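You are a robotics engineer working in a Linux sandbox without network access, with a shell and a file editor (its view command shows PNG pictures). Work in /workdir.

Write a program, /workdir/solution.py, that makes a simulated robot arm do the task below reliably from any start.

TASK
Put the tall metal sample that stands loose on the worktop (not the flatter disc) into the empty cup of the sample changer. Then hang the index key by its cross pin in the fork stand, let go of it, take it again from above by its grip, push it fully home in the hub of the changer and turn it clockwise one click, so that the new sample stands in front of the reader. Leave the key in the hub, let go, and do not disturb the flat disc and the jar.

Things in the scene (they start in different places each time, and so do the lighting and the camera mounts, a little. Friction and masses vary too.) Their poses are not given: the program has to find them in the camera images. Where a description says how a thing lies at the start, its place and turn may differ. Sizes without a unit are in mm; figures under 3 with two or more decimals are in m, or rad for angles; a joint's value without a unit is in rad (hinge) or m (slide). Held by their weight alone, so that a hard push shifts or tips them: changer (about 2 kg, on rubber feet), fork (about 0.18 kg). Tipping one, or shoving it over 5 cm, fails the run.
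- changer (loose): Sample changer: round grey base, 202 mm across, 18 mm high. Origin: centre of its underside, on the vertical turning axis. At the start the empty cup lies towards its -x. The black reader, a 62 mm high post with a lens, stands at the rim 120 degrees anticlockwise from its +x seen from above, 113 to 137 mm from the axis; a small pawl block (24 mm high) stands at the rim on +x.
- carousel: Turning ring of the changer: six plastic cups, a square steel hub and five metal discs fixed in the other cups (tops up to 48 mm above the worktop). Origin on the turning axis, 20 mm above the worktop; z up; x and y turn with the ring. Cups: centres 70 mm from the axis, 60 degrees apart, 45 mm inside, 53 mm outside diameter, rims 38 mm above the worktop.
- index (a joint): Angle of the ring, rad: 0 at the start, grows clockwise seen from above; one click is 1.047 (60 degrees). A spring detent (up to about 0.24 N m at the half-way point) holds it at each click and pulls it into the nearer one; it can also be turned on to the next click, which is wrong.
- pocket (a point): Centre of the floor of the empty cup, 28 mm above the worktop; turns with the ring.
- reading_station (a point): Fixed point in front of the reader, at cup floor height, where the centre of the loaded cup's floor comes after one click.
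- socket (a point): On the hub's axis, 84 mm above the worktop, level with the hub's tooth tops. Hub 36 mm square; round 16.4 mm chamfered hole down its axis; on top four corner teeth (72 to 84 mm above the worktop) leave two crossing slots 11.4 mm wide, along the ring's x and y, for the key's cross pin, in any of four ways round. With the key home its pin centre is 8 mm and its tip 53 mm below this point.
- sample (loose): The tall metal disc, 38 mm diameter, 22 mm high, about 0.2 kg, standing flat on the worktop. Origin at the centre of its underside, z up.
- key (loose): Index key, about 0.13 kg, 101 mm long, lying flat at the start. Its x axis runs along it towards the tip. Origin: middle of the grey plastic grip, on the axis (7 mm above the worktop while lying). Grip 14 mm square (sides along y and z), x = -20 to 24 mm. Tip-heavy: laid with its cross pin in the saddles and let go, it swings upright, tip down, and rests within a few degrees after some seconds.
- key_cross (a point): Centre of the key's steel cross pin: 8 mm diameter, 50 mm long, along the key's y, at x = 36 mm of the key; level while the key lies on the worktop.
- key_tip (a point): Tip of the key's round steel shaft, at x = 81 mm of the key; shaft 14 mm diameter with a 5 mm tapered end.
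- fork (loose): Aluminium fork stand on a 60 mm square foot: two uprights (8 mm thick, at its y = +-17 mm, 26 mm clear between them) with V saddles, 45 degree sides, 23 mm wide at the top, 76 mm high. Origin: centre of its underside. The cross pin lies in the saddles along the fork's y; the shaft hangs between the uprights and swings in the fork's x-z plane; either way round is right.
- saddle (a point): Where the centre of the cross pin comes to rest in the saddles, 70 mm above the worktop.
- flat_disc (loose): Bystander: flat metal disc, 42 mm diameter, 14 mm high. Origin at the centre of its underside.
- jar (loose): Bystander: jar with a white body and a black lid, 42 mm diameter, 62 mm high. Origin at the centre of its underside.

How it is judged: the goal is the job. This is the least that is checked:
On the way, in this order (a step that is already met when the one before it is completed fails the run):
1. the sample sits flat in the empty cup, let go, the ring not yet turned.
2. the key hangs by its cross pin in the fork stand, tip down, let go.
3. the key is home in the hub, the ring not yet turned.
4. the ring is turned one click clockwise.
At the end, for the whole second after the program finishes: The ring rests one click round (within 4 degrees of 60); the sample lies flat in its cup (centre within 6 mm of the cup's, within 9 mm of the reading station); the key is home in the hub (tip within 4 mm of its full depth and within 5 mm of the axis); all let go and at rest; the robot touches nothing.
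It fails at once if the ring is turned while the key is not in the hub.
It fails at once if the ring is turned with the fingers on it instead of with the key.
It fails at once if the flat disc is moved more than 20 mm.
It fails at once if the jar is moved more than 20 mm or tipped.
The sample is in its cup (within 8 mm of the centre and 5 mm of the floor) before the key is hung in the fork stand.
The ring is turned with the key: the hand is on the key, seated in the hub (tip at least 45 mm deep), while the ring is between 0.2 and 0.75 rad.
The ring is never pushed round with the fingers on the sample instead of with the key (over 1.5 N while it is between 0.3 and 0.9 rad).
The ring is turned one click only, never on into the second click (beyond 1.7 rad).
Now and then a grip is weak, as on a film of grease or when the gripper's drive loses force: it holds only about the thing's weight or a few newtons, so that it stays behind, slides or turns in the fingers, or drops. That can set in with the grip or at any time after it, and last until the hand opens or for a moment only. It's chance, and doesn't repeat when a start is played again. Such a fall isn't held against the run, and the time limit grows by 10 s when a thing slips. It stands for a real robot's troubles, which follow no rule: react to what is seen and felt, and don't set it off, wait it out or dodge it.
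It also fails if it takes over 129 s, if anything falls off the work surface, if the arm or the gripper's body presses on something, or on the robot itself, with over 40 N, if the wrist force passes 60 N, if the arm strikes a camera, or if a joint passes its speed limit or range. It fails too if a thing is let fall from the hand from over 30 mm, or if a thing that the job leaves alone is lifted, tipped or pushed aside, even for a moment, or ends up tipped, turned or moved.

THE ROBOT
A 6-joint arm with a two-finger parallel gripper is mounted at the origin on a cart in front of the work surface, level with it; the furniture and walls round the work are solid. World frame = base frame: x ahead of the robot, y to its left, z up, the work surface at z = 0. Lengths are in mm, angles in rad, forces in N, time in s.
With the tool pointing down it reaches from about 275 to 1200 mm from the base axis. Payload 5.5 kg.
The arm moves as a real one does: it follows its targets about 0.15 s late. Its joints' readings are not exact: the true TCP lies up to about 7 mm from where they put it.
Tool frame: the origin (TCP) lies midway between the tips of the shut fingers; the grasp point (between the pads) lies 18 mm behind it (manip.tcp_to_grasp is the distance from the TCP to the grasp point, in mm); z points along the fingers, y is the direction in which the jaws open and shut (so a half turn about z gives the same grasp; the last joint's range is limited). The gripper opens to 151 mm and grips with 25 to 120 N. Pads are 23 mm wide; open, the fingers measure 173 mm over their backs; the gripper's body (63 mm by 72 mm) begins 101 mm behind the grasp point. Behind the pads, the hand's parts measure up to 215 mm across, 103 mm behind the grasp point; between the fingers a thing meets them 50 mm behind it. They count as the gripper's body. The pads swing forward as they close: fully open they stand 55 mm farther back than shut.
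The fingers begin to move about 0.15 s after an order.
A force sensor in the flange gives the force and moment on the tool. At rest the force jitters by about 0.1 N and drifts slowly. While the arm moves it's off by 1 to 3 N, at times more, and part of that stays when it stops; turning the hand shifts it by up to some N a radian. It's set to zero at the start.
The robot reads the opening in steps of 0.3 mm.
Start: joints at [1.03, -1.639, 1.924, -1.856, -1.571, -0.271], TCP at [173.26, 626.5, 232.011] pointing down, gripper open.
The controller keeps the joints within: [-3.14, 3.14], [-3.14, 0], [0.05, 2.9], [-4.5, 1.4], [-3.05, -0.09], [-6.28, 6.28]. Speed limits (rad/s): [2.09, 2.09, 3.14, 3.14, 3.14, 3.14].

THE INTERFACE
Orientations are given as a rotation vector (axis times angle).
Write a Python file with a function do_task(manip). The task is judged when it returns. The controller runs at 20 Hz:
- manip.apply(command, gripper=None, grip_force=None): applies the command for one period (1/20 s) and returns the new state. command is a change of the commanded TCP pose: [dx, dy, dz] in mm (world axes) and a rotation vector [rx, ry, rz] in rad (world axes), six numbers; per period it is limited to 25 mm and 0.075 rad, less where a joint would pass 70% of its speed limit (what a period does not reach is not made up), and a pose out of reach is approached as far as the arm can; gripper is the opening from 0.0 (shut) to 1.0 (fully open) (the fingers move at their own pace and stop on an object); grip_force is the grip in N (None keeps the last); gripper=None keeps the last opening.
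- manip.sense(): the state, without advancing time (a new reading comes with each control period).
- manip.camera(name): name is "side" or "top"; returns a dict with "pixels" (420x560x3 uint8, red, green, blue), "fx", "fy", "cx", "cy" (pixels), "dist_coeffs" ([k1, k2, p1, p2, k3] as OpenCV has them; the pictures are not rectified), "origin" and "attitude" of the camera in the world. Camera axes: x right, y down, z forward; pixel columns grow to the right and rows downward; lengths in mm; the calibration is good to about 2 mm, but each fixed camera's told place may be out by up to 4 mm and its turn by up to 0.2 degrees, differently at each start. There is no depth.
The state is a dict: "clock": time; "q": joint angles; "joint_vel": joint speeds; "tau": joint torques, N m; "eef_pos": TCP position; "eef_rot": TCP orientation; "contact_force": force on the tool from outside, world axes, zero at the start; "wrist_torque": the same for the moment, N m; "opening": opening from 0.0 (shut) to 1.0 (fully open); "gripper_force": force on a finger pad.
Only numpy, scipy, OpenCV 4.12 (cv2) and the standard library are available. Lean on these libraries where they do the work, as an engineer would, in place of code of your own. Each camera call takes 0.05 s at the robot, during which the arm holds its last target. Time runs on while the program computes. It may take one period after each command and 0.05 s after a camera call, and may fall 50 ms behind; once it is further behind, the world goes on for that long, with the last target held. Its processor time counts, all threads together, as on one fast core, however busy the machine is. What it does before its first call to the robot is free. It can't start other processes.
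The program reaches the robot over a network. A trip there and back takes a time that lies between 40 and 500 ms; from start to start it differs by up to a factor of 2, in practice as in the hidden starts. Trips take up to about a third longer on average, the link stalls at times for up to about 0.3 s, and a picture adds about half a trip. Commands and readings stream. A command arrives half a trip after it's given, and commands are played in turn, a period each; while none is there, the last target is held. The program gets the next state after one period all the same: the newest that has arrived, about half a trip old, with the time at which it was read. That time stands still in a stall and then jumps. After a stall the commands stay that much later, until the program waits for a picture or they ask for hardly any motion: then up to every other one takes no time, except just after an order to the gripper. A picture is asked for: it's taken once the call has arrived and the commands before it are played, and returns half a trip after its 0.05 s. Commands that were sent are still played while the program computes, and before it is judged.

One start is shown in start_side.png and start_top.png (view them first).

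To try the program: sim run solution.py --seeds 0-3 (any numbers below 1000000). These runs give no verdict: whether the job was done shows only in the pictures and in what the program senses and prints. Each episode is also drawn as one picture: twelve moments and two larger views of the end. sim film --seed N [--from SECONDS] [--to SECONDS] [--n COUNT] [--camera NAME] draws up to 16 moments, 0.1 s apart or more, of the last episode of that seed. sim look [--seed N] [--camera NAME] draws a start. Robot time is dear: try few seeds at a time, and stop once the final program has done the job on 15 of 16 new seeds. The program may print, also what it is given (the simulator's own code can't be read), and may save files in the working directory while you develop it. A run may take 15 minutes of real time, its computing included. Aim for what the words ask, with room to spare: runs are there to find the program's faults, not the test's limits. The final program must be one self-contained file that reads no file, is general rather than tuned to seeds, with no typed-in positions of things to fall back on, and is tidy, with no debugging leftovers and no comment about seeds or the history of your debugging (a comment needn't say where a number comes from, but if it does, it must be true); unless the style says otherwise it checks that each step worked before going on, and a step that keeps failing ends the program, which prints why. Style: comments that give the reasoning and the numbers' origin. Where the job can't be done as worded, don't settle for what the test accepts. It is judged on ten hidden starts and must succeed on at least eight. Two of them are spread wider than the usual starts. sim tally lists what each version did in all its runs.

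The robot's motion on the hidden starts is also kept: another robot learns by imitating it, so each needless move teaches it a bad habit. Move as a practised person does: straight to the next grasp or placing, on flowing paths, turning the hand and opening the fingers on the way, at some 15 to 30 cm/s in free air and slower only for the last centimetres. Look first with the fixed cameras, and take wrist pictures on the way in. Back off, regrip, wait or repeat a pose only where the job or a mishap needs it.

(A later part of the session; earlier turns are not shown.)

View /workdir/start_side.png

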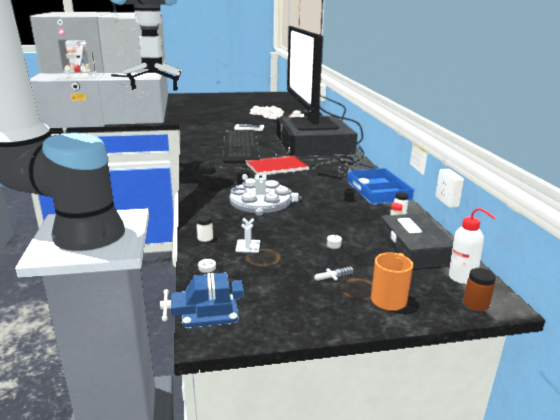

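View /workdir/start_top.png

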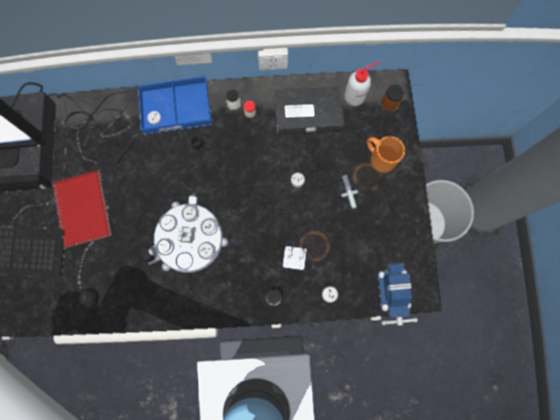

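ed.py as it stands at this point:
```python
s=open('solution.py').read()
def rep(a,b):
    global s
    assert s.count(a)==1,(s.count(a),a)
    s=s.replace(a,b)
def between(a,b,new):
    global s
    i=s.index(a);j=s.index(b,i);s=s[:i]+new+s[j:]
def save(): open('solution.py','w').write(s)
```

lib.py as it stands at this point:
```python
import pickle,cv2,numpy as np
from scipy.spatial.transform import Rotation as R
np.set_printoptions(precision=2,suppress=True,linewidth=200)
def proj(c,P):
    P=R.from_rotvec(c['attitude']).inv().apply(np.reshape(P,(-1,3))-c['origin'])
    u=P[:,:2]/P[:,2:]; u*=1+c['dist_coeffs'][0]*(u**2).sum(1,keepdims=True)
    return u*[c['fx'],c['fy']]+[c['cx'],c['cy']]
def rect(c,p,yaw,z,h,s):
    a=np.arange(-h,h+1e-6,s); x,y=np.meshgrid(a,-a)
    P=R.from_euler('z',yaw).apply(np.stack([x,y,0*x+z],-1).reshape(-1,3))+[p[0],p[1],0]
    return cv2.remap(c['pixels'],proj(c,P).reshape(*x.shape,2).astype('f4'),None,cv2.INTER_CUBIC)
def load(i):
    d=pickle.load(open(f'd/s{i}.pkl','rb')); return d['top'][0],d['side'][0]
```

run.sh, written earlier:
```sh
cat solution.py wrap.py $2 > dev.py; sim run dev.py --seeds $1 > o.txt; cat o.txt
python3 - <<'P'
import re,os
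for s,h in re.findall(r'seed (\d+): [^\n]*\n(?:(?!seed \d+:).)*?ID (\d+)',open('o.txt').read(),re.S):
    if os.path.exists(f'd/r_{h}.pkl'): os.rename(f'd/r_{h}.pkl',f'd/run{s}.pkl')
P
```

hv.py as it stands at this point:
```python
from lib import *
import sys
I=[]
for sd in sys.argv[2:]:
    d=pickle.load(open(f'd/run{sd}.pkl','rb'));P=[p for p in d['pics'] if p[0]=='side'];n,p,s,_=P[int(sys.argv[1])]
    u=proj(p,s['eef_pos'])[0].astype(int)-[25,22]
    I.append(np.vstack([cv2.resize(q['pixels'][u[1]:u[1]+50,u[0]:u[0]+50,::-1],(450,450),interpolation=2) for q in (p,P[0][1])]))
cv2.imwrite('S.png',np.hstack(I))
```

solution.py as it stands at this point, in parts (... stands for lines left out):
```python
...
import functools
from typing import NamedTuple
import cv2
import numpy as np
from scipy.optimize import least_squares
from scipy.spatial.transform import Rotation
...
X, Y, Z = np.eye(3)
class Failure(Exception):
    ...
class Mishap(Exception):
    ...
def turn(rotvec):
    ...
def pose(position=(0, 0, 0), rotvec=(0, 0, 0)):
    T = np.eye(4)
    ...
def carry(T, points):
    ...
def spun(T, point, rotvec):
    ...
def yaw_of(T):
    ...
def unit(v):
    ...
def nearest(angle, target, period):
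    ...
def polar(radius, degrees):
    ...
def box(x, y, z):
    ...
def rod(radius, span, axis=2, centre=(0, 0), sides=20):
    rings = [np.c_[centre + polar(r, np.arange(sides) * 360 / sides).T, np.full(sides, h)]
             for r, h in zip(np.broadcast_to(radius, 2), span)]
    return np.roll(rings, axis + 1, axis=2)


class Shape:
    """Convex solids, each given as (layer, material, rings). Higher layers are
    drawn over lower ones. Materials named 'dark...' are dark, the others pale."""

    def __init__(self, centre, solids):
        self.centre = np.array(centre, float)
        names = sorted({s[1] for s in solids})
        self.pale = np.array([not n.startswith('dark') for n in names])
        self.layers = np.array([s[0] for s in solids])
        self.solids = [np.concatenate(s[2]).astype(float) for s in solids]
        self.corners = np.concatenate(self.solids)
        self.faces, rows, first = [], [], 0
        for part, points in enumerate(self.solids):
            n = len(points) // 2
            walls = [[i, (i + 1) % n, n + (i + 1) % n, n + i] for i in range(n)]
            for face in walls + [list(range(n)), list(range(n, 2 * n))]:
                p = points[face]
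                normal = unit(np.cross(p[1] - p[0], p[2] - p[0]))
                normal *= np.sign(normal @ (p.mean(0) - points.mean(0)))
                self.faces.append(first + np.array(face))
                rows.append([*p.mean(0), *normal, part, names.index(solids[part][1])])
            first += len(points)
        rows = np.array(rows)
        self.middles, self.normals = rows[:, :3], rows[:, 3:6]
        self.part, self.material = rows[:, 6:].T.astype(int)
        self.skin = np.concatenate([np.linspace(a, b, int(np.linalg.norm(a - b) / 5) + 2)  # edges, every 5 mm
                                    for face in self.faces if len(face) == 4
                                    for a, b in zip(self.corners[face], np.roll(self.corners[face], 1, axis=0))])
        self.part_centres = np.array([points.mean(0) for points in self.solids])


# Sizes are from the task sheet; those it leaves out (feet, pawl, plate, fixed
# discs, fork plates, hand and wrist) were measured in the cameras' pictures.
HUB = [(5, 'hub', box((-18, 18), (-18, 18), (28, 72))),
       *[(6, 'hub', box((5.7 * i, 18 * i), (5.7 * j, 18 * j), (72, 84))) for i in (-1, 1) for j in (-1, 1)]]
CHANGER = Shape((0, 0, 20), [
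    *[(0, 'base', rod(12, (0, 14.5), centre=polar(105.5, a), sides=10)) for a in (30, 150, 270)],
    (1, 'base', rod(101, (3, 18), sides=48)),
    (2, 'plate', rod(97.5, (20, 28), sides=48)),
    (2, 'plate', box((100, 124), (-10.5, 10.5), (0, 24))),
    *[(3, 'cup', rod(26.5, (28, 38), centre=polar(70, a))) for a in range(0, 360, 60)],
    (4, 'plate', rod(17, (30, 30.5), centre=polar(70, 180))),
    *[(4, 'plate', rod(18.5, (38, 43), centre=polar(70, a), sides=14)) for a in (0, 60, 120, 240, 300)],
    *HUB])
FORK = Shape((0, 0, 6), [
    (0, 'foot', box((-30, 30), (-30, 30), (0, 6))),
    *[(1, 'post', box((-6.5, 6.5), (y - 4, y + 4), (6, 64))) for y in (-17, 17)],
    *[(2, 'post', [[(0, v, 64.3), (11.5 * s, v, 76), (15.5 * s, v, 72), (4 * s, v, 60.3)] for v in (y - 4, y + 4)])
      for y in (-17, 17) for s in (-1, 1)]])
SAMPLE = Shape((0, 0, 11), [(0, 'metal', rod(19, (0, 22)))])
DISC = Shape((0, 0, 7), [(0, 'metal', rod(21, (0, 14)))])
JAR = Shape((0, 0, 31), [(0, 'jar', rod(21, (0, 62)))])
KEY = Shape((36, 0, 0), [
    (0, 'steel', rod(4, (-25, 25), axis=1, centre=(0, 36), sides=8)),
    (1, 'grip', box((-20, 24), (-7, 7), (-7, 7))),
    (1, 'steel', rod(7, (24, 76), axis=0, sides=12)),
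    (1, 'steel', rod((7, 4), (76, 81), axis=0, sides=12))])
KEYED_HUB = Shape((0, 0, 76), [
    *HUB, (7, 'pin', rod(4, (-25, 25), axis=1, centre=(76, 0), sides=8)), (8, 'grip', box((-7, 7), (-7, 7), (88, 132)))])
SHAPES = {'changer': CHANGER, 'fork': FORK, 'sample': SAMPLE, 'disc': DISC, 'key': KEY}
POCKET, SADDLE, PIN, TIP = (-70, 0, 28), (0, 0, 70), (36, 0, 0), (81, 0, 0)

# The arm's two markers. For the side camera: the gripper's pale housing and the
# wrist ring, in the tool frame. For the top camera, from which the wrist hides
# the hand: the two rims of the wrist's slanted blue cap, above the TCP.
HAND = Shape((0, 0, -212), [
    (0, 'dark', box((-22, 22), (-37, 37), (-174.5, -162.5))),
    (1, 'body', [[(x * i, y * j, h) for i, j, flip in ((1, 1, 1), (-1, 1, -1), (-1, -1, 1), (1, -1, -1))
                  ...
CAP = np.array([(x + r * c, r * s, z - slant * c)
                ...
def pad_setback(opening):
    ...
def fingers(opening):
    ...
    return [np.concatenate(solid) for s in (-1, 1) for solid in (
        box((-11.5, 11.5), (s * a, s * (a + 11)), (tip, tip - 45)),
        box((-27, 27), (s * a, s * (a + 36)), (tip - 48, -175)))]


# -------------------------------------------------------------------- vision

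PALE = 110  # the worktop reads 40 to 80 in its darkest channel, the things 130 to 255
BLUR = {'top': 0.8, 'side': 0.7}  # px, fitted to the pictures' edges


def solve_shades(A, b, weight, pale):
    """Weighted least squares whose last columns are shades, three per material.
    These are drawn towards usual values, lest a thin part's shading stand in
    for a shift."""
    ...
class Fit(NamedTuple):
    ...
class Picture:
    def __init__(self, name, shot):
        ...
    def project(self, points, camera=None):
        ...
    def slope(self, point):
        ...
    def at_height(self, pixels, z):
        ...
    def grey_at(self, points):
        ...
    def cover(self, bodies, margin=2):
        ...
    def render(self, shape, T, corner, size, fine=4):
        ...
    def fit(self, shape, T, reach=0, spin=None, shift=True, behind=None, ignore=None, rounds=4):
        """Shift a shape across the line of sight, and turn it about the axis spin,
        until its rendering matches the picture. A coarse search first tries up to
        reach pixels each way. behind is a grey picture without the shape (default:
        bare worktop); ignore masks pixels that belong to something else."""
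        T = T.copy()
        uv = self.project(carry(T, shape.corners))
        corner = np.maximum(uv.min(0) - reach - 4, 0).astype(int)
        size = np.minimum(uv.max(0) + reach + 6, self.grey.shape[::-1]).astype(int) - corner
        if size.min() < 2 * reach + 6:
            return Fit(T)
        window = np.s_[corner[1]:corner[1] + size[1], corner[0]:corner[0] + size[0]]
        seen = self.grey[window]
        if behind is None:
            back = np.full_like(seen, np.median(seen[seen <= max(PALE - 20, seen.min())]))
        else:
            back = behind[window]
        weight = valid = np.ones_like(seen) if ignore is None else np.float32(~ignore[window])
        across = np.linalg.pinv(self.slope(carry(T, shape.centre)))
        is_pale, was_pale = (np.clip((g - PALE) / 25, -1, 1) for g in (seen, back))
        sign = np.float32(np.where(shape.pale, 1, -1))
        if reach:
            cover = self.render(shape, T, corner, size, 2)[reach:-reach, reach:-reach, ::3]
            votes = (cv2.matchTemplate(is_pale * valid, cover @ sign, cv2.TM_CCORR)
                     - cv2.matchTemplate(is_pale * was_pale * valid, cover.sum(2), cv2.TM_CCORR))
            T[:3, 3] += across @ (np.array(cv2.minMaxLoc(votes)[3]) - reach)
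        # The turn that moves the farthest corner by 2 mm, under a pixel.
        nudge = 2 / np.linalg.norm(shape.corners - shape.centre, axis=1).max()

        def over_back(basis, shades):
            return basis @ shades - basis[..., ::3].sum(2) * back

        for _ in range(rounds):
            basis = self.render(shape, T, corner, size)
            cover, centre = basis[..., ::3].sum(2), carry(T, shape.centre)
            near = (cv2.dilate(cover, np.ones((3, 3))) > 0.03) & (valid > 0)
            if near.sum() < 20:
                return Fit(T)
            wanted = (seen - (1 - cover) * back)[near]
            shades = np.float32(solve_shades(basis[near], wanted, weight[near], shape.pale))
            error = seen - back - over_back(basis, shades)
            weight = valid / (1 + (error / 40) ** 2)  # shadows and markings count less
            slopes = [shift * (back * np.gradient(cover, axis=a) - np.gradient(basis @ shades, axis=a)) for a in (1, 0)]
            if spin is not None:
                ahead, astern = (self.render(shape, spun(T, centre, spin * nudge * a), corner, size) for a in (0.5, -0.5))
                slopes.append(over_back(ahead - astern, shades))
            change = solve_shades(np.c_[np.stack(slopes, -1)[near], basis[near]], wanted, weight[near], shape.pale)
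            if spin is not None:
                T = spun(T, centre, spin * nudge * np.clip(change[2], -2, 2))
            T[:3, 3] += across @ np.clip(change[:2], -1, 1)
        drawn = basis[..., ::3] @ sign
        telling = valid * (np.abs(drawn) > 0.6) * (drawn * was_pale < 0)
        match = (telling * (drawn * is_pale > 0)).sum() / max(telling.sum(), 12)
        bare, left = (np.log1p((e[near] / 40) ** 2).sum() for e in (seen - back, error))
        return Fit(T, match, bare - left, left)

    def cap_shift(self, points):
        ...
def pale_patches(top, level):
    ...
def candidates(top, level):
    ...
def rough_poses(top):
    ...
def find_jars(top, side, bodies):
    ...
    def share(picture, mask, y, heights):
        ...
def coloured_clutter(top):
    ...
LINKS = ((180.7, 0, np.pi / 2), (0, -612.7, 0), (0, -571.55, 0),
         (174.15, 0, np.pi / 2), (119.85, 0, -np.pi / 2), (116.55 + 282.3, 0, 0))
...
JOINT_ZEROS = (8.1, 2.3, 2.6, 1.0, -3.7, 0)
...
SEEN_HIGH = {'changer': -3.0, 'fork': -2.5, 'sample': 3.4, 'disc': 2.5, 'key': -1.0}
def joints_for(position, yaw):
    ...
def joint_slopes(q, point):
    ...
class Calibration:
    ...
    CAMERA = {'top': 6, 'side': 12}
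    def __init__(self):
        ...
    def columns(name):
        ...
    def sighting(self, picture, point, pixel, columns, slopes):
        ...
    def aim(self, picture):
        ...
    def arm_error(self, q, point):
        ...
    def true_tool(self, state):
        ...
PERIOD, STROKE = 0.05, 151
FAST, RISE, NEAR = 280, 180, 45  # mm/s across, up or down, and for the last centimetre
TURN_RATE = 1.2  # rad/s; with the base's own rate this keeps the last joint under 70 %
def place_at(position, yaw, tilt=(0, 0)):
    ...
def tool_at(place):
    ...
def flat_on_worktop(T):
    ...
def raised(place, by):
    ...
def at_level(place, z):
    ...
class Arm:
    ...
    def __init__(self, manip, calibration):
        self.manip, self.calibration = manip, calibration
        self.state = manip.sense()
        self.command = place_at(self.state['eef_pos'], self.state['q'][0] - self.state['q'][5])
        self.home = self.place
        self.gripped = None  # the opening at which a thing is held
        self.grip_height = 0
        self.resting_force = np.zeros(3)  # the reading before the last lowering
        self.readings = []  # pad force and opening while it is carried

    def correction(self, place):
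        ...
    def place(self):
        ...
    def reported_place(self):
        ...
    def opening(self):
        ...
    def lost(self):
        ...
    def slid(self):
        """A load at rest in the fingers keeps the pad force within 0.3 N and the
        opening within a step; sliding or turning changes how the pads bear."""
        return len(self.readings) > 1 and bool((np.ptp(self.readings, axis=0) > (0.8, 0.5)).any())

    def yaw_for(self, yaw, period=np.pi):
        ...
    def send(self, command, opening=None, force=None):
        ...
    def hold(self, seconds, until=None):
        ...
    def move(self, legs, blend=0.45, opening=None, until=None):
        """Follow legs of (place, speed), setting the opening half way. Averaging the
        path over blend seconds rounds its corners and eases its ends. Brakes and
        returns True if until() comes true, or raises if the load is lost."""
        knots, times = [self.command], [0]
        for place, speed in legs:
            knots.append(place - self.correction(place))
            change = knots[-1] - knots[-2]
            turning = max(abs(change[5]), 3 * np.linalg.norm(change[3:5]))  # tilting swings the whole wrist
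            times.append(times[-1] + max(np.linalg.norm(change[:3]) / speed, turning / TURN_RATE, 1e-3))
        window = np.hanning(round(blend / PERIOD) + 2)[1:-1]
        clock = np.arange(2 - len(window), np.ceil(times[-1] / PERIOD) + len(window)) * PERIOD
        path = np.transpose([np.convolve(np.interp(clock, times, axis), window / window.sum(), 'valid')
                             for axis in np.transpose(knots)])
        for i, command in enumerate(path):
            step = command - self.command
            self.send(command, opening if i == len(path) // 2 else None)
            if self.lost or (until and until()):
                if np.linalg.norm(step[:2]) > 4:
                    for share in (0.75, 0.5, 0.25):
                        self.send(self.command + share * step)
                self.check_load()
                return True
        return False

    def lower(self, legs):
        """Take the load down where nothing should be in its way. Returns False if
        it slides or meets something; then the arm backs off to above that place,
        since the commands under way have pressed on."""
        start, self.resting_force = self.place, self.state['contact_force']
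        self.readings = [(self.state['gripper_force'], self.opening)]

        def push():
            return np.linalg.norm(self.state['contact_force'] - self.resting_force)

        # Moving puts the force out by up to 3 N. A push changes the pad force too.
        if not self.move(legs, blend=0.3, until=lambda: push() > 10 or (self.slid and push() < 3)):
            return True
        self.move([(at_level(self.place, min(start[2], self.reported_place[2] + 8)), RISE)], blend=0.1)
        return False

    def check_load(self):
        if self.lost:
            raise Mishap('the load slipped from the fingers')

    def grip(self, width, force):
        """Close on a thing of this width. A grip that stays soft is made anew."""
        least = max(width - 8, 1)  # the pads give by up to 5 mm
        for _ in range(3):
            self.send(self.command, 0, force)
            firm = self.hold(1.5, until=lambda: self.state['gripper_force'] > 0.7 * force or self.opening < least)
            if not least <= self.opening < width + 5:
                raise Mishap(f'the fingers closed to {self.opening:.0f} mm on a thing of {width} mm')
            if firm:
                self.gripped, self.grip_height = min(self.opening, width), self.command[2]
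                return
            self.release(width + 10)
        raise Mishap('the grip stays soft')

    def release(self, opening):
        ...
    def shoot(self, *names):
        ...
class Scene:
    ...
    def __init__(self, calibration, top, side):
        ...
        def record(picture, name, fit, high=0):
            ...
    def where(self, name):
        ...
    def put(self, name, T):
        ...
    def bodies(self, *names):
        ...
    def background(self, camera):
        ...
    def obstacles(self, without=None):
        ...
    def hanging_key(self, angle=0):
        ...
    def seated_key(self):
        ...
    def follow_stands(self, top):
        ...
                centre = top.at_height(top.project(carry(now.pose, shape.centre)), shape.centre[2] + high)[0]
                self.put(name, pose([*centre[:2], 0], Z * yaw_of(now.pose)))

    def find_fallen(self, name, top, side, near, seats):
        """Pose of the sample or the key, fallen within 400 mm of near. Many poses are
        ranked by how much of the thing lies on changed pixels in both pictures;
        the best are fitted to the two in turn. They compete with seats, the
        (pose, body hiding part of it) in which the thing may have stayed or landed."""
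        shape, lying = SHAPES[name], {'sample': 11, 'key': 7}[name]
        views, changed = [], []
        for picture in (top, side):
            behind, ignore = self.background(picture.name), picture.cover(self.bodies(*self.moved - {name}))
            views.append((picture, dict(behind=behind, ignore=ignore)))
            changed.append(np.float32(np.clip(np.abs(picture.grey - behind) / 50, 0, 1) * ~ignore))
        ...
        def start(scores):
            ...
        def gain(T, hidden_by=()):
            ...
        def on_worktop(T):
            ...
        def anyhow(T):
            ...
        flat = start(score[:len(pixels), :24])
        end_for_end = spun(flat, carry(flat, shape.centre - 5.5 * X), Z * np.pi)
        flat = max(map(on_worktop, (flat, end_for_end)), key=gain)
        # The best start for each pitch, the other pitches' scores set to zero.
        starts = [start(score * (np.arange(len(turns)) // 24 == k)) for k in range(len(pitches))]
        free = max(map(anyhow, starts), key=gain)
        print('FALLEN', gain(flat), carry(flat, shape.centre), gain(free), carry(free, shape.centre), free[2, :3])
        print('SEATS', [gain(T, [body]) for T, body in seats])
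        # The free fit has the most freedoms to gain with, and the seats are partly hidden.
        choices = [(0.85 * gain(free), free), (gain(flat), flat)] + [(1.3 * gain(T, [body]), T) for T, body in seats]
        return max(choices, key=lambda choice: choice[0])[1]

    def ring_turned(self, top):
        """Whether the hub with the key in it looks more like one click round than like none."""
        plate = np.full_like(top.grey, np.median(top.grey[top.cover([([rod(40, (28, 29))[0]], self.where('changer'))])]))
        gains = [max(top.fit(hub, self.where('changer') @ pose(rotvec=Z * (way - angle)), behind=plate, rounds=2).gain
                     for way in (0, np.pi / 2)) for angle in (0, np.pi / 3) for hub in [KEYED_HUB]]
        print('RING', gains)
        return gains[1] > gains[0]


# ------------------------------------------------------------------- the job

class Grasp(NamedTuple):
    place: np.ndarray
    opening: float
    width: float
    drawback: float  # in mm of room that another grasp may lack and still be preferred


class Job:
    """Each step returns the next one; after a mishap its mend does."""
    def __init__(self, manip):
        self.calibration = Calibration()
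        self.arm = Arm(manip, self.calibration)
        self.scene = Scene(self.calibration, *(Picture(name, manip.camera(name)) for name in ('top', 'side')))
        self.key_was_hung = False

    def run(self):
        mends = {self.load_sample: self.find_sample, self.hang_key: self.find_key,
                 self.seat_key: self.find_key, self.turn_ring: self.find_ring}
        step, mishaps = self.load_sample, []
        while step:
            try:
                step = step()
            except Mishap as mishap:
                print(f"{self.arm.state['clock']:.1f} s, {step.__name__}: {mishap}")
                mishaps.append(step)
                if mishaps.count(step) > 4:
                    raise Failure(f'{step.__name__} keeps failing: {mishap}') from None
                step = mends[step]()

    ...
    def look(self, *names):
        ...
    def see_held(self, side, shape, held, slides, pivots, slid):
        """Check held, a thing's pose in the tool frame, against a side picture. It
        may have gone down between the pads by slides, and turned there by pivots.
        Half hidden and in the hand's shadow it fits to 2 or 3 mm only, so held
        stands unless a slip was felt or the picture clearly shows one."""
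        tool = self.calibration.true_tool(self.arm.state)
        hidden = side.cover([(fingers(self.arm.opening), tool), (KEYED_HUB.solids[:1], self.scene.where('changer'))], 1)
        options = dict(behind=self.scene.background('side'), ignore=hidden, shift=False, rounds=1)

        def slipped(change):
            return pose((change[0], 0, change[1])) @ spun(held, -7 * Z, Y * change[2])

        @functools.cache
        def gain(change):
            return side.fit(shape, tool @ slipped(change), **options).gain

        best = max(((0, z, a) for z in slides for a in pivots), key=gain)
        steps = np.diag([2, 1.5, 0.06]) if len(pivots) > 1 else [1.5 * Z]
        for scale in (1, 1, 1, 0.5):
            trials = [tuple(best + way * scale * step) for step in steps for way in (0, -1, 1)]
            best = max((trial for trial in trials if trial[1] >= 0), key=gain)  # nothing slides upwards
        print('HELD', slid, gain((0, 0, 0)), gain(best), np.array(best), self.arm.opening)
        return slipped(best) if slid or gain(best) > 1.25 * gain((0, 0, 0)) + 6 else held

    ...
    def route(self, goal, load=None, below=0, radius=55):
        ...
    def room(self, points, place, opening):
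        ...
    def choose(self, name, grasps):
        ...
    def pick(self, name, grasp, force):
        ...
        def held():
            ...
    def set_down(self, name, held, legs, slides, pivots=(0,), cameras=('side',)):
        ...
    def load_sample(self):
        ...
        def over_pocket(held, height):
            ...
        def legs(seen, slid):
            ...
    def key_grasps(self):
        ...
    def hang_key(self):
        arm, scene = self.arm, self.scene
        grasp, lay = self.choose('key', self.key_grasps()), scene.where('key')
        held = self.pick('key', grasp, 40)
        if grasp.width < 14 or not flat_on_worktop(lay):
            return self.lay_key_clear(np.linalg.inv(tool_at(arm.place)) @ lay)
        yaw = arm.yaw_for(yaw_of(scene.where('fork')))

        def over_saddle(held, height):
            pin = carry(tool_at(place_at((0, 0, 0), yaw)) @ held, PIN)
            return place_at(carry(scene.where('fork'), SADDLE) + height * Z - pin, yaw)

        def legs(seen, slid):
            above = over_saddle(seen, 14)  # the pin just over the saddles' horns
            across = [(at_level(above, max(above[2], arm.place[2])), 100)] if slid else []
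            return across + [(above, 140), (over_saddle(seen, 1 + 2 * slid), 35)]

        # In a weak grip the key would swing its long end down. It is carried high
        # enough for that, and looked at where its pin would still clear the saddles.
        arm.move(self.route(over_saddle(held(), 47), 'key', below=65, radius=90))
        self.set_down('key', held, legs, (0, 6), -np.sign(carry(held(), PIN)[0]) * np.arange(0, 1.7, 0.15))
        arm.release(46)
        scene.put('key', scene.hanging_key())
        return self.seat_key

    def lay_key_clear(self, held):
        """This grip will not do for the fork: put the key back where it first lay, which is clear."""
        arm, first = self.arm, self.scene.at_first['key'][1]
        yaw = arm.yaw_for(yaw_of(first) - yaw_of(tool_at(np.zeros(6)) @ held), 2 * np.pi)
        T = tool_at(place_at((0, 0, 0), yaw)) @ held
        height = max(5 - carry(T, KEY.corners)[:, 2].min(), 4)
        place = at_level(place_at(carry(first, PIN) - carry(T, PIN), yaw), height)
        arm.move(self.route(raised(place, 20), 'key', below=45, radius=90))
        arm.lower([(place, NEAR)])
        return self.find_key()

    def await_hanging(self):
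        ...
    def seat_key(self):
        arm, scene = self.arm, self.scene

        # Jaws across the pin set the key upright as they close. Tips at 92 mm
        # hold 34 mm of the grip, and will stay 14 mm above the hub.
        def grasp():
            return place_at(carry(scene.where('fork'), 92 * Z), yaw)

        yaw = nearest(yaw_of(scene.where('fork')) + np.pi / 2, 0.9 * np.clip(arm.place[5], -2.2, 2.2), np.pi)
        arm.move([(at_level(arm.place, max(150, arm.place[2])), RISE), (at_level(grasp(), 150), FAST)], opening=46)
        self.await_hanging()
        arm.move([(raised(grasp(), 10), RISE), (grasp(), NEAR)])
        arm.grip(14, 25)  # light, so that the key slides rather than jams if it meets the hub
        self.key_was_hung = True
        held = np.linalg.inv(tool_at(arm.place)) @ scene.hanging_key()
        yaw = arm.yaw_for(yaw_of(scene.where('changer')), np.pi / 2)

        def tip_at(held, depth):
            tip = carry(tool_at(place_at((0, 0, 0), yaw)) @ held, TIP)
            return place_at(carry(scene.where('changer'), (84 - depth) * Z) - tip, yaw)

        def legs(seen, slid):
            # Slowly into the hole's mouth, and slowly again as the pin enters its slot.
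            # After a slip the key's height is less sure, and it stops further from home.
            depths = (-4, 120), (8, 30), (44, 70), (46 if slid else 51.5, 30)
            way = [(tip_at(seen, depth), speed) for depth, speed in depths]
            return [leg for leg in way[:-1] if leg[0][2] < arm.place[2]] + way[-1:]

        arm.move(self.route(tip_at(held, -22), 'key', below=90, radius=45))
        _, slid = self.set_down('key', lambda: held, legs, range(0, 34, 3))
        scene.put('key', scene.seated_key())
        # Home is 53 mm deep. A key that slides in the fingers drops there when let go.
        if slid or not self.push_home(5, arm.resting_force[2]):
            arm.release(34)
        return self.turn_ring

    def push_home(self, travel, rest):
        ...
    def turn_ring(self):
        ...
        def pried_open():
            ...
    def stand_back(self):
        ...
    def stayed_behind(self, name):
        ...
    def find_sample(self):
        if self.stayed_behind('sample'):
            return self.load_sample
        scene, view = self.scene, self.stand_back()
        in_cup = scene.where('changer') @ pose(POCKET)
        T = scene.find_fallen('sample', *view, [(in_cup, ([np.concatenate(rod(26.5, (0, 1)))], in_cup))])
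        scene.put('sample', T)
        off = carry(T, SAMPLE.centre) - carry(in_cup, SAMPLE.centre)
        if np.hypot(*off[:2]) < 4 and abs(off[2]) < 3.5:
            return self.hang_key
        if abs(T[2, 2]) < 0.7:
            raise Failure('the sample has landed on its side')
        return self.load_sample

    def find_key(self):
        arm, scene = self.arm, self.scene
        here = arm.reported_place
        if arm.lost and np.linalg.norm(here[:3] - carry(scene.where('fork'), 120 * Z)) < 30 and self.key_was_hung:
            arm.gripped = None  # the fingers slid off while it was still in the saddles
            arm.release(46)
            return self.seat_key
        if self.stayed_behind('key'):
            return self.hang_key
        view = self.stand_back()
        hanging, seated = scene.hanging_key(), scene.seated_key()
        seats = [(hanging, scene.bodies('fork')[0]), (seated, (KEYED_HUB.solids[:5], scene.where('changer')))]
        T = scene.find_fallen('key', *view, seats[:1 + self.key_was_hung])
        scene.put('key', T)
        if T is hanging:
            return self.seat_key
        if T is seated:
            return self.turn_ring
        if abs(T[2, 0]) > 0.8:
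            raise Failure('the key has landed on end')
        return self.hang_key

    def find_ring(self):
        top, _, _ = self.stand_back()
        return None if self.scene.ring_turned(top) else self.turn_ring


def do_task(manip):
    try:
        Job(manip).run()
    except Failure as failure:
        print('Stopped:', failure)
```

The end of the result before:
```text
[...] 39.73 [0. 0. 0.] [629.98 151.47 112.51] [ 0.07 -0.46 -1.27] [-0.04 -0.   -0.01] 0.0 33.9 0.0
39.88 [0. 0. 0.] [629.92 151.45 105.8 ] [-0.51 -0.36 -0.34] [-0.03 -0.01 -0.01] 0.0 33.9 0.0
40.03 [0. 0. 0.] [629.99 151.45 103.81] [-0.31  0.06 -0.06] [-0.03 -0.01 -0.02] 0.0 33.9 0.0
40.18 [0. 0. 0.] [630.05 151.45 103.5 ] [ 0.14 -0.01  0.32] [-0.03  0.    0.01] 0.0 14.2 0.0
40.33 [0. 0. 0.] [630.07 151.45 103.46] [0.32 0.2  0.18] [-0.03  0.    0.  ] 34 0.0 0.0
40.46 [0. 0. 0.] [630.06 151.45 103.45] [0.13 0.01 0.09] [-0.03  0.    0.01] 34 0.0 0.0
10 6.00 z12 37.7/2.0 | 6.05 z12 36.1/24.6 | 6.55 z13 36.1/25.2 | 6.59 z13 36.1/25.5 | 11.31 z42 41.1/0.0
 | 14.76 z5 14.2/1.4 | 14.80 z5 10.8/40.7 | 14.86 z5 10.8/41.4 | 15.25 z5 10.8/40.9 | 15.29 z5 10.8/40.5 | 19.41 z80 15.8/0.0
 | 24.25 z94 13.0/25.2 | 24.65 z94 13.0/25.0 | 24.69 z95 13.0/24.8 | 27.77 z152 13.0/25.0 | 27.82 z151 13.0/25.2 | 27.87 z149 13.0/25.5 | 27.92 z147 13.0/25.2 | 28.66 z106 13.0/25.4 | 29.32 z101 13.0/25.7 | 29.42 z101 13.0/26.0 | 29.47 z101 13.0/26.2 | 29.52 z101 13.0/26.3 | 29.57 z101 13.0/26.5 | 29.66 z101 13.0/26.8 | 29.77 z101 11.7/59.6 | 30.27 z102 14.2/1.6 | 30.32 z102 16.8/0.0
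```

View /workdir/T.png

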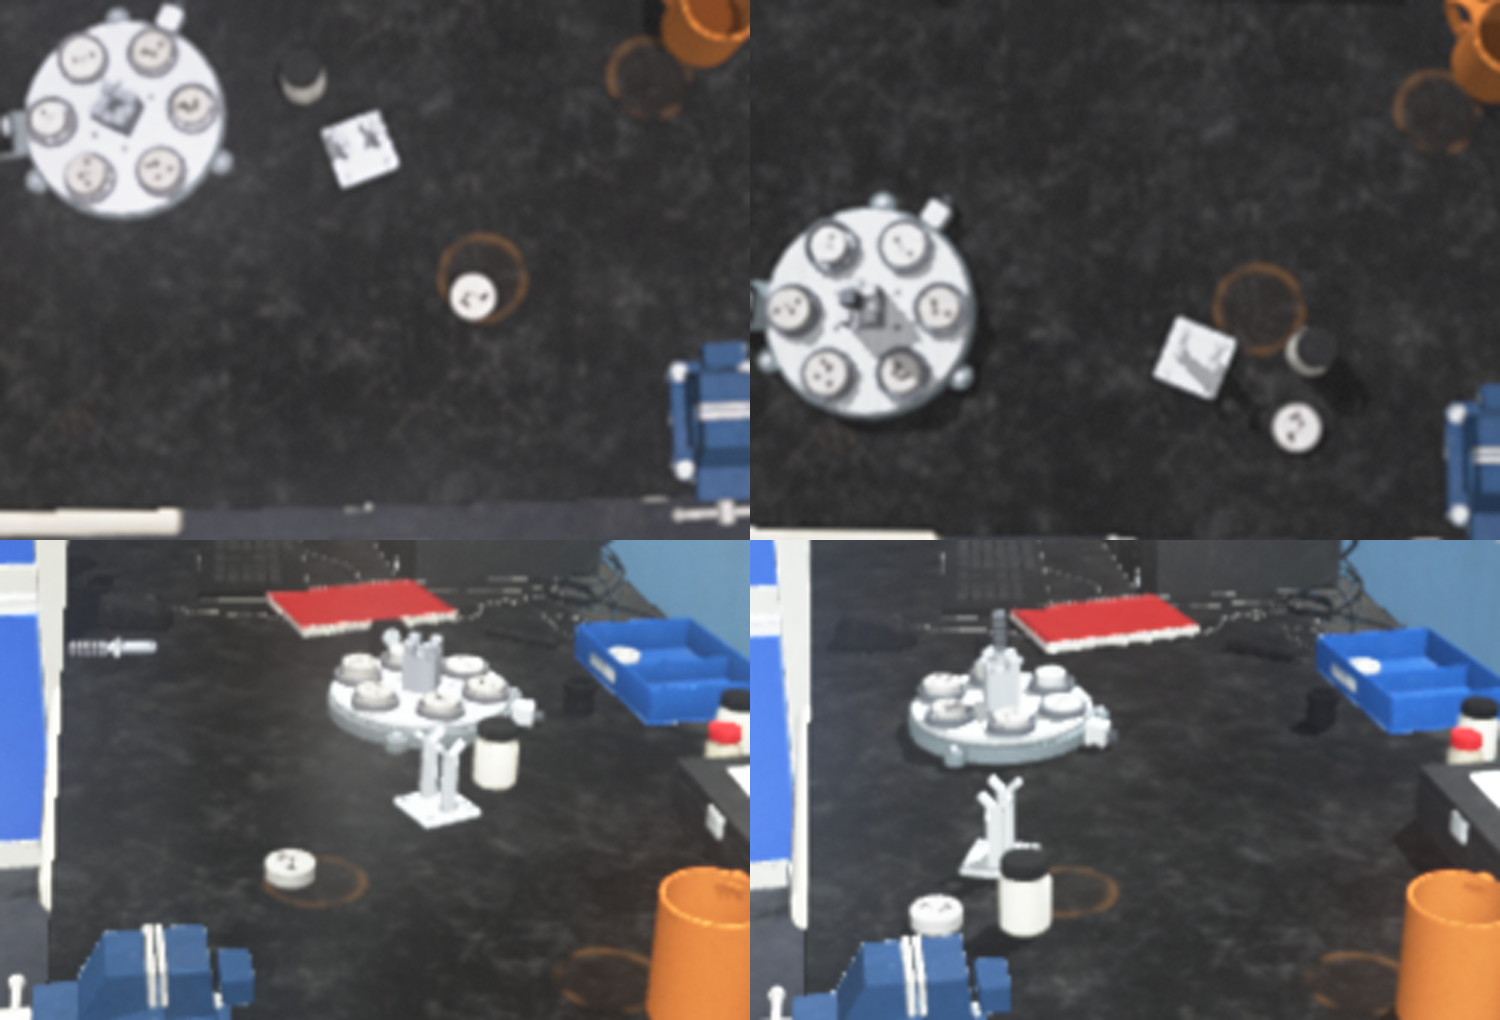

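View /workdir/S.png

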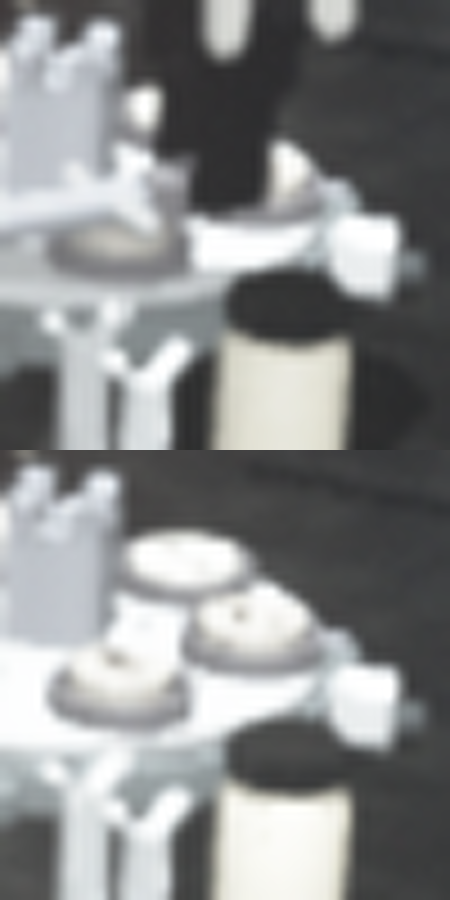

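```bash
cd /workdir; python3 - <<'E'
from ed import *
between("            if self.lost or (until and until()):","    def lower",'''            if self.lost or (until and until()):
                self.brake(step)
                self.check_load()
                return True
        return False

    def brake(self, step):
        """Run out sideways, but take back a descent at once: it may be onto the load."""
        if np.linalg.norm(step[:2]) > 4:
            for share in (0.75, 0.5, 0.25):
                self.send(self.command + share * step)
        excess = self.state['eef_pos'][2] - self.command[2]
        if excess > 3:
            for rise in np.full(int(excess // 15) + 1, excess / (excess // 15 + 1)):
                self.send(raised(self.command, rise))

''')
between("        start, self.resting_force","    def check_load",'''        start, self.resting_force = self.place, self.state['contact_force']
        pad_force, opening = self.state['gripper_force'], self.opening
        self.readings = []

        def amiss():
            # Moving puts the wrist force out by up to 3 N. The load brushing
            # against its seat raises the pad force, so only a fall counts.
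            return (np.linalg.norm(self.state['contact_force'] - self.resting_force) > 10
                    or self.state['gripper_force'] < pad_force - 1 or abs(self.opening - opening) > 0.5)

        if not self.move(legs, blend=0.3, until=amiss):
            return True
        self.move([(at_level(self.place, min(start[2], self.place[2] + 10)), RISE)], blend=0.2)
        return False

''')
rep('''it slides or meets something; then the arm backs off to above that place,
        since the commands under way have pressed on."""''','''it slides or meets something; then the arm backs off to above that place."""''')
rep('''changes how the pads bear."""
        return len(self.readings) > 1 and bool((np.ptp(self.readings, axis=0) > (0.8, 0.5)).any())''','''changes how the pads bear."""
        changed = len(self.readings) > 1 and (np.ptp(self.readings, axis=0) > (0.8, 0.5)).any()
        return bool(changed or self.state['gripper_force'] < 0.85 * self.grip_force)''')
rep("self.gripped, self.grip_height = min(self.opening, width), self.command[2]","self.gripped, self.grip_height, self.grip_force = min(self.opening, width), self.command[2], force")
rep("        self.grip_height = 0\n","        self.grip_height = self.grip_force = 0\n")
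between("    def ring_turned","# ------------------------------------------------------------------- the job",'''    def ring_turned(self, top):
        """Whether the marks on the fixed discs have moved on by a click since the first picture."""
        patch = np.array([(x, y, 44) for x in range(-12, 13, 2) for y in range(-12, 13, 2) if np.hypot(x, y) < 13])
        discs = np.array([patch + (*polar(70, a), 0) for a in (0, 60, 120, 240, 300)])
        before = self.calibration.aim(self.first['top']).grey_at(carry(self.at_first['changer'][1], discs))

        def likeness(angle):
            now = top.grey_at(carry(self.where('changer') @ pose(rotvec=-Z * angle), discs))
            return np.mean([np.corrcoef(a, b)[0, 1] for a, b in zip(before, now)])

        print('RING', likeness(0), likeness(np.pi / 3))
        return likeness(np.pi / 3) > likeness(0)


''')
between("KEYED_HUB = ","SHAPES = {","")
between("HUB = [(5","CHANGER = Shape","")
rep("    *HUB])","""    (5, 'hub', box((-18, 18), (-18, 18), (28, 72))),
    *[(6, 'hub', box((5.7 * i, 18 * i), (5.7 * j, 18 * j), (72, 84))) for i in (-1, 1) for j in (-1, 1)]])
HUB = CHANGER.solids[-5:]""")
rep("(KEYED_HUB.solids[:1], ","(HUB[:1], ");rep("(KEYED_HUB.solids[:5], ","(HUB, ")
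between("    def find_ring","def do_task","\n")
rep("self.turn_ring: self.find_ring}","self.turn_ring: self.find_key}")
rep("            return self.turn_ring\n        if abs","            return None if scene.ring_turned(view[0]) else self.turn_ring\n        if abs")
rep("""        bare, left = (np.log1p((e[near] / 40) ** 2).sum() for e in (seen - back, error))
""","""
        def cost(error, backdrop):
            # A backdrop darkened by up to 45 % may just lie in a shadow.
            unshadowed = error - np.clip(error, -0.45 * backdrop, 0)
            return (SH * np.log1p((unshadowed[near] / 40) ** 2) + (1-SH) * np.log1p((error[near] / 40) ** 2)).sum()

        bare, left = cost(seen - back, back), cost(error, (1 - cover) * back)
""")
rep("PALE = 110","SH=.7\nPALE = 110")
save()
E
cat > rp.py <<'E'
from lib import *
import solution,sys,io,contextlib
from solution import *
class M:
    def __init__(s,sd): d=pickle.load(open(f'd/run{sd}.pkl','rb'));s.L=d['log'];s.P=d['pics'];s.i=0;s.k=0;s.st=s.P[0][2]
    def sense(s): return s.st
    def apply(s,c,gripper=None,grip_force=None):
        lim=s.P[s.k][3] if s.k<len(s.P) else len(s.L)
        if s.i<lim: s.st=s.L[s.i];s.i+=1
        return s.st
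    def camera(s,n):
        m,p,s.st,s.i=s.P[s.k];s.k+=1;assert m==n;return p
if __name__=='__main__':
  for sd in (0,1,2,3,8,10,11,12):
    for sh in (0,.7,1):
        solution.SH=sh;b=io.StringIO()
        with contextlib.redirect_stdout(b):
            try: do_task(M(sd))
            except Exception as e: pass
        o=[]
        for l in b.getvalue().split('\n'):
            w=l.split()
            if l[:4]=='HELD':o.append('%s %.0f>%.0f %s'%(w[1][0],float(w[2]),float(w[3]),''.join(x+' ' for x in w[4:-1])))
            if l[:4]=='HANG':o.append('H %.0f %.2f'%(float(w[1]),float(w[2])))
        print(sd,sh,' | '.join(o[:4]))
  for sd in (10,11):
    P=M(sd).P;cal=Calibration();sc=Scene(cal,Picture('top',P[0][1]),Picture('side',P[1][1]));solution.SH=.7
    top,side=cal.aim(Picture('top',P[-2][1])),cal.aim(Picture('side',P[-1][1]));sc.ring_turned(top);sc.put('sample',sc.where('changer')@pose(POCKET));sc.moved.add('key')
    try:sc.find_fallen('key',top,side,sc.where('changer')[:3,3],[(sc.seated_key(),(HUB,sc.where('changer')))])
    except Failure as f:print(f)
E
OMP_NUM_THREADS=1 python3 rp.py
```

```text
0 0 F 46>46 [0. 0. 0.]  | F 113>130 [0. 1.5 0. ]  | H 144 -0.08 | F 198>198 [0. 0. 0.] 
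0 0.7 F 47>47 [0. 0. 0.]  | F 99>112 [1. 1.5 0. ]  | H 70 -0.08 | F 200>200 [0. 0. 0.] 
0 1 F 47>47 [0. 0. 0.]  | F 93>104 [1. 1.5 0. ]  | H 38 -0.08 | F 201>201 [0. 0. 0.] 
1 0 F 9>9 [0. 0. 0.]  | F 235>239 [-1. 0. 0.]  | H 70 0.00 | F 135>135 [0. 0. 0.] 
1 0.7 F 6>6 [0. 0. 0.]  | F 243>246 [-1. 0. 0.]  | H 74 0.00 | F 140>140 [0. 0. 0.] 
1 1 F 5>5 [0. 0. 0.]  | F 246>249 [-1. 0. 0.]  | H 75 0.00 | F 142>142 [0. 0. 0.] 
2 0 F 11>11 [0. 0. 0.]  | T 24>47 [-1. 0. 0.09]  | H 135 0.00 | F 128>128 [0. 0. 0.] 
2 0.7 F 6>6 [0. 0. 0.]  | T 7>19 [-1. 0. 0.09]  | H 55 0.00 | F 132>132 [0. 0. 0.] 
2 1 F 5>5 [0. 0. 0.]  | T -0>7 [-1. 0. 0.06]  | H 21 0.00 | F 134>134 [0. 0. 0.] 
3 0 F 17>17 [0. 0. 0.]  | F 71>79 [0. 3. 0.]  | H 59 0.00 | F 134>135 [0. 3. 0.] 
3 0.7 F 16>16 [0. 0. 0.]  | F 48>53 [0. 2.25 0. ]  | H 11 -0.08 | F 135>136 [0. 3. 0.] 
3 1 F 16>16 [0. 0. 0.]  | F 39>42 [0. 2.25 0. ]  | H -1 -1.60 | F 135>136 [0. 3. 0.] 
8 0 T 35>41 [0. 3. 0.]  | F 75>98 [0. 0. 0.06]  | H 109 -0.08 | F 120>120 [0. 0. 0.] 
8 0.7 T 28>32 [0. 3. 0.]  | F 7>19 [0. 0. 0.06]  | H 28 -0.08 | F 127>127 [0. 0. 0.] 
8 1 T 26>28 [0. 3. 0.]  | F -22>-8 [-1. 10.5 1.65]  | H -2 1.60 | F 130>130 [0. 0. 0.] 
10 0 F 36>36 [0. 0. 0.]  | F 49>104 [-5. 6. 0.09]  | H 126 0.00 | F 112>112 [0. 0. 0.] 
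10 0.7 F 36>36 [0. 0. 0.]  | F 7>14 [-3. 3. 0.]  | H 27 0.00 | F 114>114 [0. 0. 0.] 
10 1 F 36>36 [0. 0. 0.]  | F -11>-3 [-2. 0. -0.15]  | H -8 -1.36 | F 115>115 [0. 0. 0.] 
11 0 F 68>68 [0. 0. 0.]  | F 58>58 [0. 0. 0.]  | H 74 0.00 | F 186>186 [0. 0. 0.] 
11 0.7 F 68>68 [0. 0. 0.]  | F 57>57 [0. 0. 0.]  | H 31 0.00 | F 191>191 [0. 0. 0.] 
11 1 F 68>68 [0. 0. 0.]  | F 56>56 [0. 0. 0.]  | H 13 0.00 | F 194>194 [0. 0. 0.] 
12 0 F 41>41 [0. 0. 0.]  | F 123>126 [-1. 0. 0.]  | H 66 -0.08 | H 68 0.00
12 0.7 F 41>41 [0. 0. 0.]  | F 109>115 [-1. 0. -0.06]  | H 16 -0.08 | H 16 0.00
12 1 F 42>42 [0. 0. 0.]  | F 104>112 [-1. 0. -0.06]  | H -4 1.60 | H -4 1.60
RING 0.8142176459103896 0.12563257210004725
FALLEN 700.33264 [305.86 375.32   7.  ] 703.224 [305.37 374.57   7.88] [ 0.01 -0.08  1.  ]
SEATS [np.float32(-62.83331)]
RING -0.023846332025206994 0.26807466966964516
FALLEN -0.46471405 [476.55 178.76   7.  ] 59.513268 [489.89 183.87  48.63] [-0.49  0.04  0.87]
SEATS [np.float32(44.968517)]
```

```bash
cd /workdir; python3 - <<'E'
from ed import *
between("\n        def cost(error, backdrop)","        return Fit(T, match","        bare, left = (np.log1p((e[near] / 40) ** 2).sum() for e in (seen - back, error))\n")
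rep("SH=.7\n","")
rep("        return likeness(np.pi / 3) > likeness(0)","        # Unturned discs look just as before; turned ones are lit and seen a little differently.\n        return likeness(np.pi / 3) + 0.25 > likeness(0)")
rep("""        (pose, body hiding part of it) in which the thing may have stayed or landed.""","""        (pose, body hiding part of it, weight) in which it may have stayed or landed.""")
rep("for T, body in seats])\n        # The free fit has the most freedoms to gain with, and the seats are partly hidden.","for T, body, _ in seats])\n        # The free fit is marked down, as it has the most freedoms to gain with.")
rep("[(1.3 * gain(T, [body]), T) for T, body in seats]","[(w * gain(T, [body]), T) for T, body, w in seats]")
rep("[(in_cup, ([np.concatenate(rod(26.5, (0, 1)))], in_cup))])","[(in_cup, ([np.concatenate(rod(26.5, (0, 1)))], in_cup), 1.3)])")
between("        seats = [(hanging","        scene.put('key', T)","""        # A seat hides part of the key, hence the weights; and once home it can hardly get out.
        seats = [(hanging, scene.bodies('fork')[0], 1.3),
                 (seated, (HUB, scene.where('changer')), 5 if self.key_was_home else 1.3)]
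        T = scene.find_fallen('key', *view, seats[:1 + self.key_was_hung])
""")
rep("self.key_was_hung = False","self.key_was_hung = self.key_was_home = False")
rep("        scene.put('key', scene.seated_key())\n","        scene.put('key', scene.seated_key())\n        self.key_was_home = True\n")
between("        # In a weak grip the key would","        arm.release(46)",'''        # In a weak grip the key would swing its long end down. It is carried high
        # enough for that, and looked at where its pin would still clear the saddles:
        # 47 mm above them, or higher if that puts less of the pale changer behind it.
        pivots = -np.sign(carry(held(), PIN)[0]) * np.arange(0, 1.7, 0.15)
        side = scene.first['side']

        def backdrop(height):
            T = tool_at(over_saddle(held(), height))
            zone = side.cover([(KEY.solids, T @ pose(rotvec=Y * a) @ held()) for a in pivots[:4]])
            return (side.grey[zone] > PALE).mean() + height / 400

        arm.move(self.route(over_saddle(held(), min((47, 70, 95, 115), key=backdrop)), 'key', below=65, radius=90))
        self.set_down('key', held, legs, (0, 6), pivots)
''')
rep("return across + [(above, 140),","return across + [(raised(above, 6), RISE), (above, 70),")
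rep("        return slipped(best) if slid or gain(best) > 1.25 * gain((0, 0, 0)) + 6 else held","""        # Missing a slide would ram the load into its seat; a key that is level, though,
        # gives way by pivoting, and there a false alarm would do more harm.
        clearly = 3 if len(pivots) > 1 else 1.25
        return slipped(best) if slid or gain(best) > clearly * max(gain((0, 0, 0)), 0) + 6 else held""")
save()
E
F='grep -v -e MARK -e GRASP -e ^1.run -e drawn -e ID'
bash run.sh 20-25 | $F
```

```text
seed 20: ran (38.31 s, 0.25 s of it while the program computed)
  peaks (forces smoothed over 0.04 s; joint_speed as a share of its limit): {'wrist_N': 14.14, 'joint_speed': 0.43}
  printed:
    HELD False 35.87792 44.17443 [0. 3. 0.] 36.071777188328916
    HELD False 165.32413 172.27695 [0.   0.   0.03] 10.758249336870028
    HANG 64.49726 1.3322676295501878e-15
    HELD True 167.05974 179.0246 [0. 6. 0.] 12.656763925729441
    HOME True 101.09076674116758
    TURN 0.2604409122767022 -0.06932646497595477
seed 21: ran (36.8 s, 0.23 s of it while the program computed)
  peaks (forces smoothed over 0.04 s; joint_speed as a share of its limit): {'wrist_N': 14.05, 'joint_speed': 0.38}
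  printed:
    HELD False 36.962914 36.962914 [0. 0. 0.] 36.071777188328916
    HELD False 176.07083 177.19461 [0.   0.75 0.  ] 10.758249336870028
    HANG 113.15619 1.5200000000000027
    HELD False 77.12916 77.12916 [0. 0. 0.] 12.97318302387268
    HOME True 98.54572538414367
    TURN 0.34950381636304767 0.04246352472680161
seed 22: ran (37.52 s, 0.23 s of it while the program computed)
  peaks (forces smoothed over 0.04 s; joint_speed as a share of its limit): {'wrist_N': 11.98, 'joint_speed': 0.39}
  printed:
    HELD False 11.905563 11.905563 [0. 0. 0.] 36.071777188328916
    HELD False 132.49107 133.87572 [-2.  0.  0.] 10.758249336870028
    HANG 7.4438496 -0.07999999999999874
    HELD False 121.50177 121.50177 [0. 0. 0.] 12.97318302387268
    HOME True 98.14524246763041
    TURN 0.3420264963061641 0.05025869653889553
seed 23: ran (37.36 s, 0.25 s of it while the program computed)
  peaks (forces smoothed over 0.04 s; joint_speed as a share of its limit): {'wrist_N': 16.71, 'joint_speed': 0.4}
  printed:
    HELD False 9.463669 9.463669 [0. 0. 0.] 36.071777188328916
    HELD False 270.35126 272.09558 [-1.  0.  0.] 10.758249336870028
    HANG 109.07829 1.3322676295501878e-15
    HELD False 136.2323 136.2323 [0. 0. 0.] 12.97318302387268
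    HOME True 98.59426911170522
    TURN 0.36565532027388825 0.054052469286900585
seed 24: ran (39.42 s, 0.19 s of it while the program computed)
  peaks (forces smoothed over 0.04 s; joint_speed as a share of its limit): {'wrist_N': 13.83, 'joint_speed': 0.41}
  printed:
    HELD False 16.854473 20.561863 [0. 3. 0.] 36.071777188328916
    HELD False 222.39273 231.24387 [0.  1.5 0. ] 10.44183023872679
    HANG 17.698318 1.3322676295501878e-15
    HELD False 82.071625 82.071625 [0. 0. 0.] 12.97318302387268
    HOME True 98.52391826933709
    TURN 0.3094334025070414 -0.010802227419081585
seed 25: ran (35.56 s, 0.22 s of it while the program computed)
  peaks (forces smoothed over 0.04 s; joint_speed as a share of its limit): {'wrist_N': 14.13, 'joint_speed': 0.38}
  printed:
    HELD False 35.325325 35.325325 [0. 0. 0.] 36.071777188328916
    HELD False 231.19482 236.46175 [0.   0.75 0.  ] 10.758249336870028
    HANG 86.66844 1.3322676295501878e-15
    HELD False 142.92462 145.56554 [0.   3.   0.75] 12.97318302387268
    HOME True 98.36190516297205
    TURN 0.3319721529096434 0.01829885465731921
6 run
```

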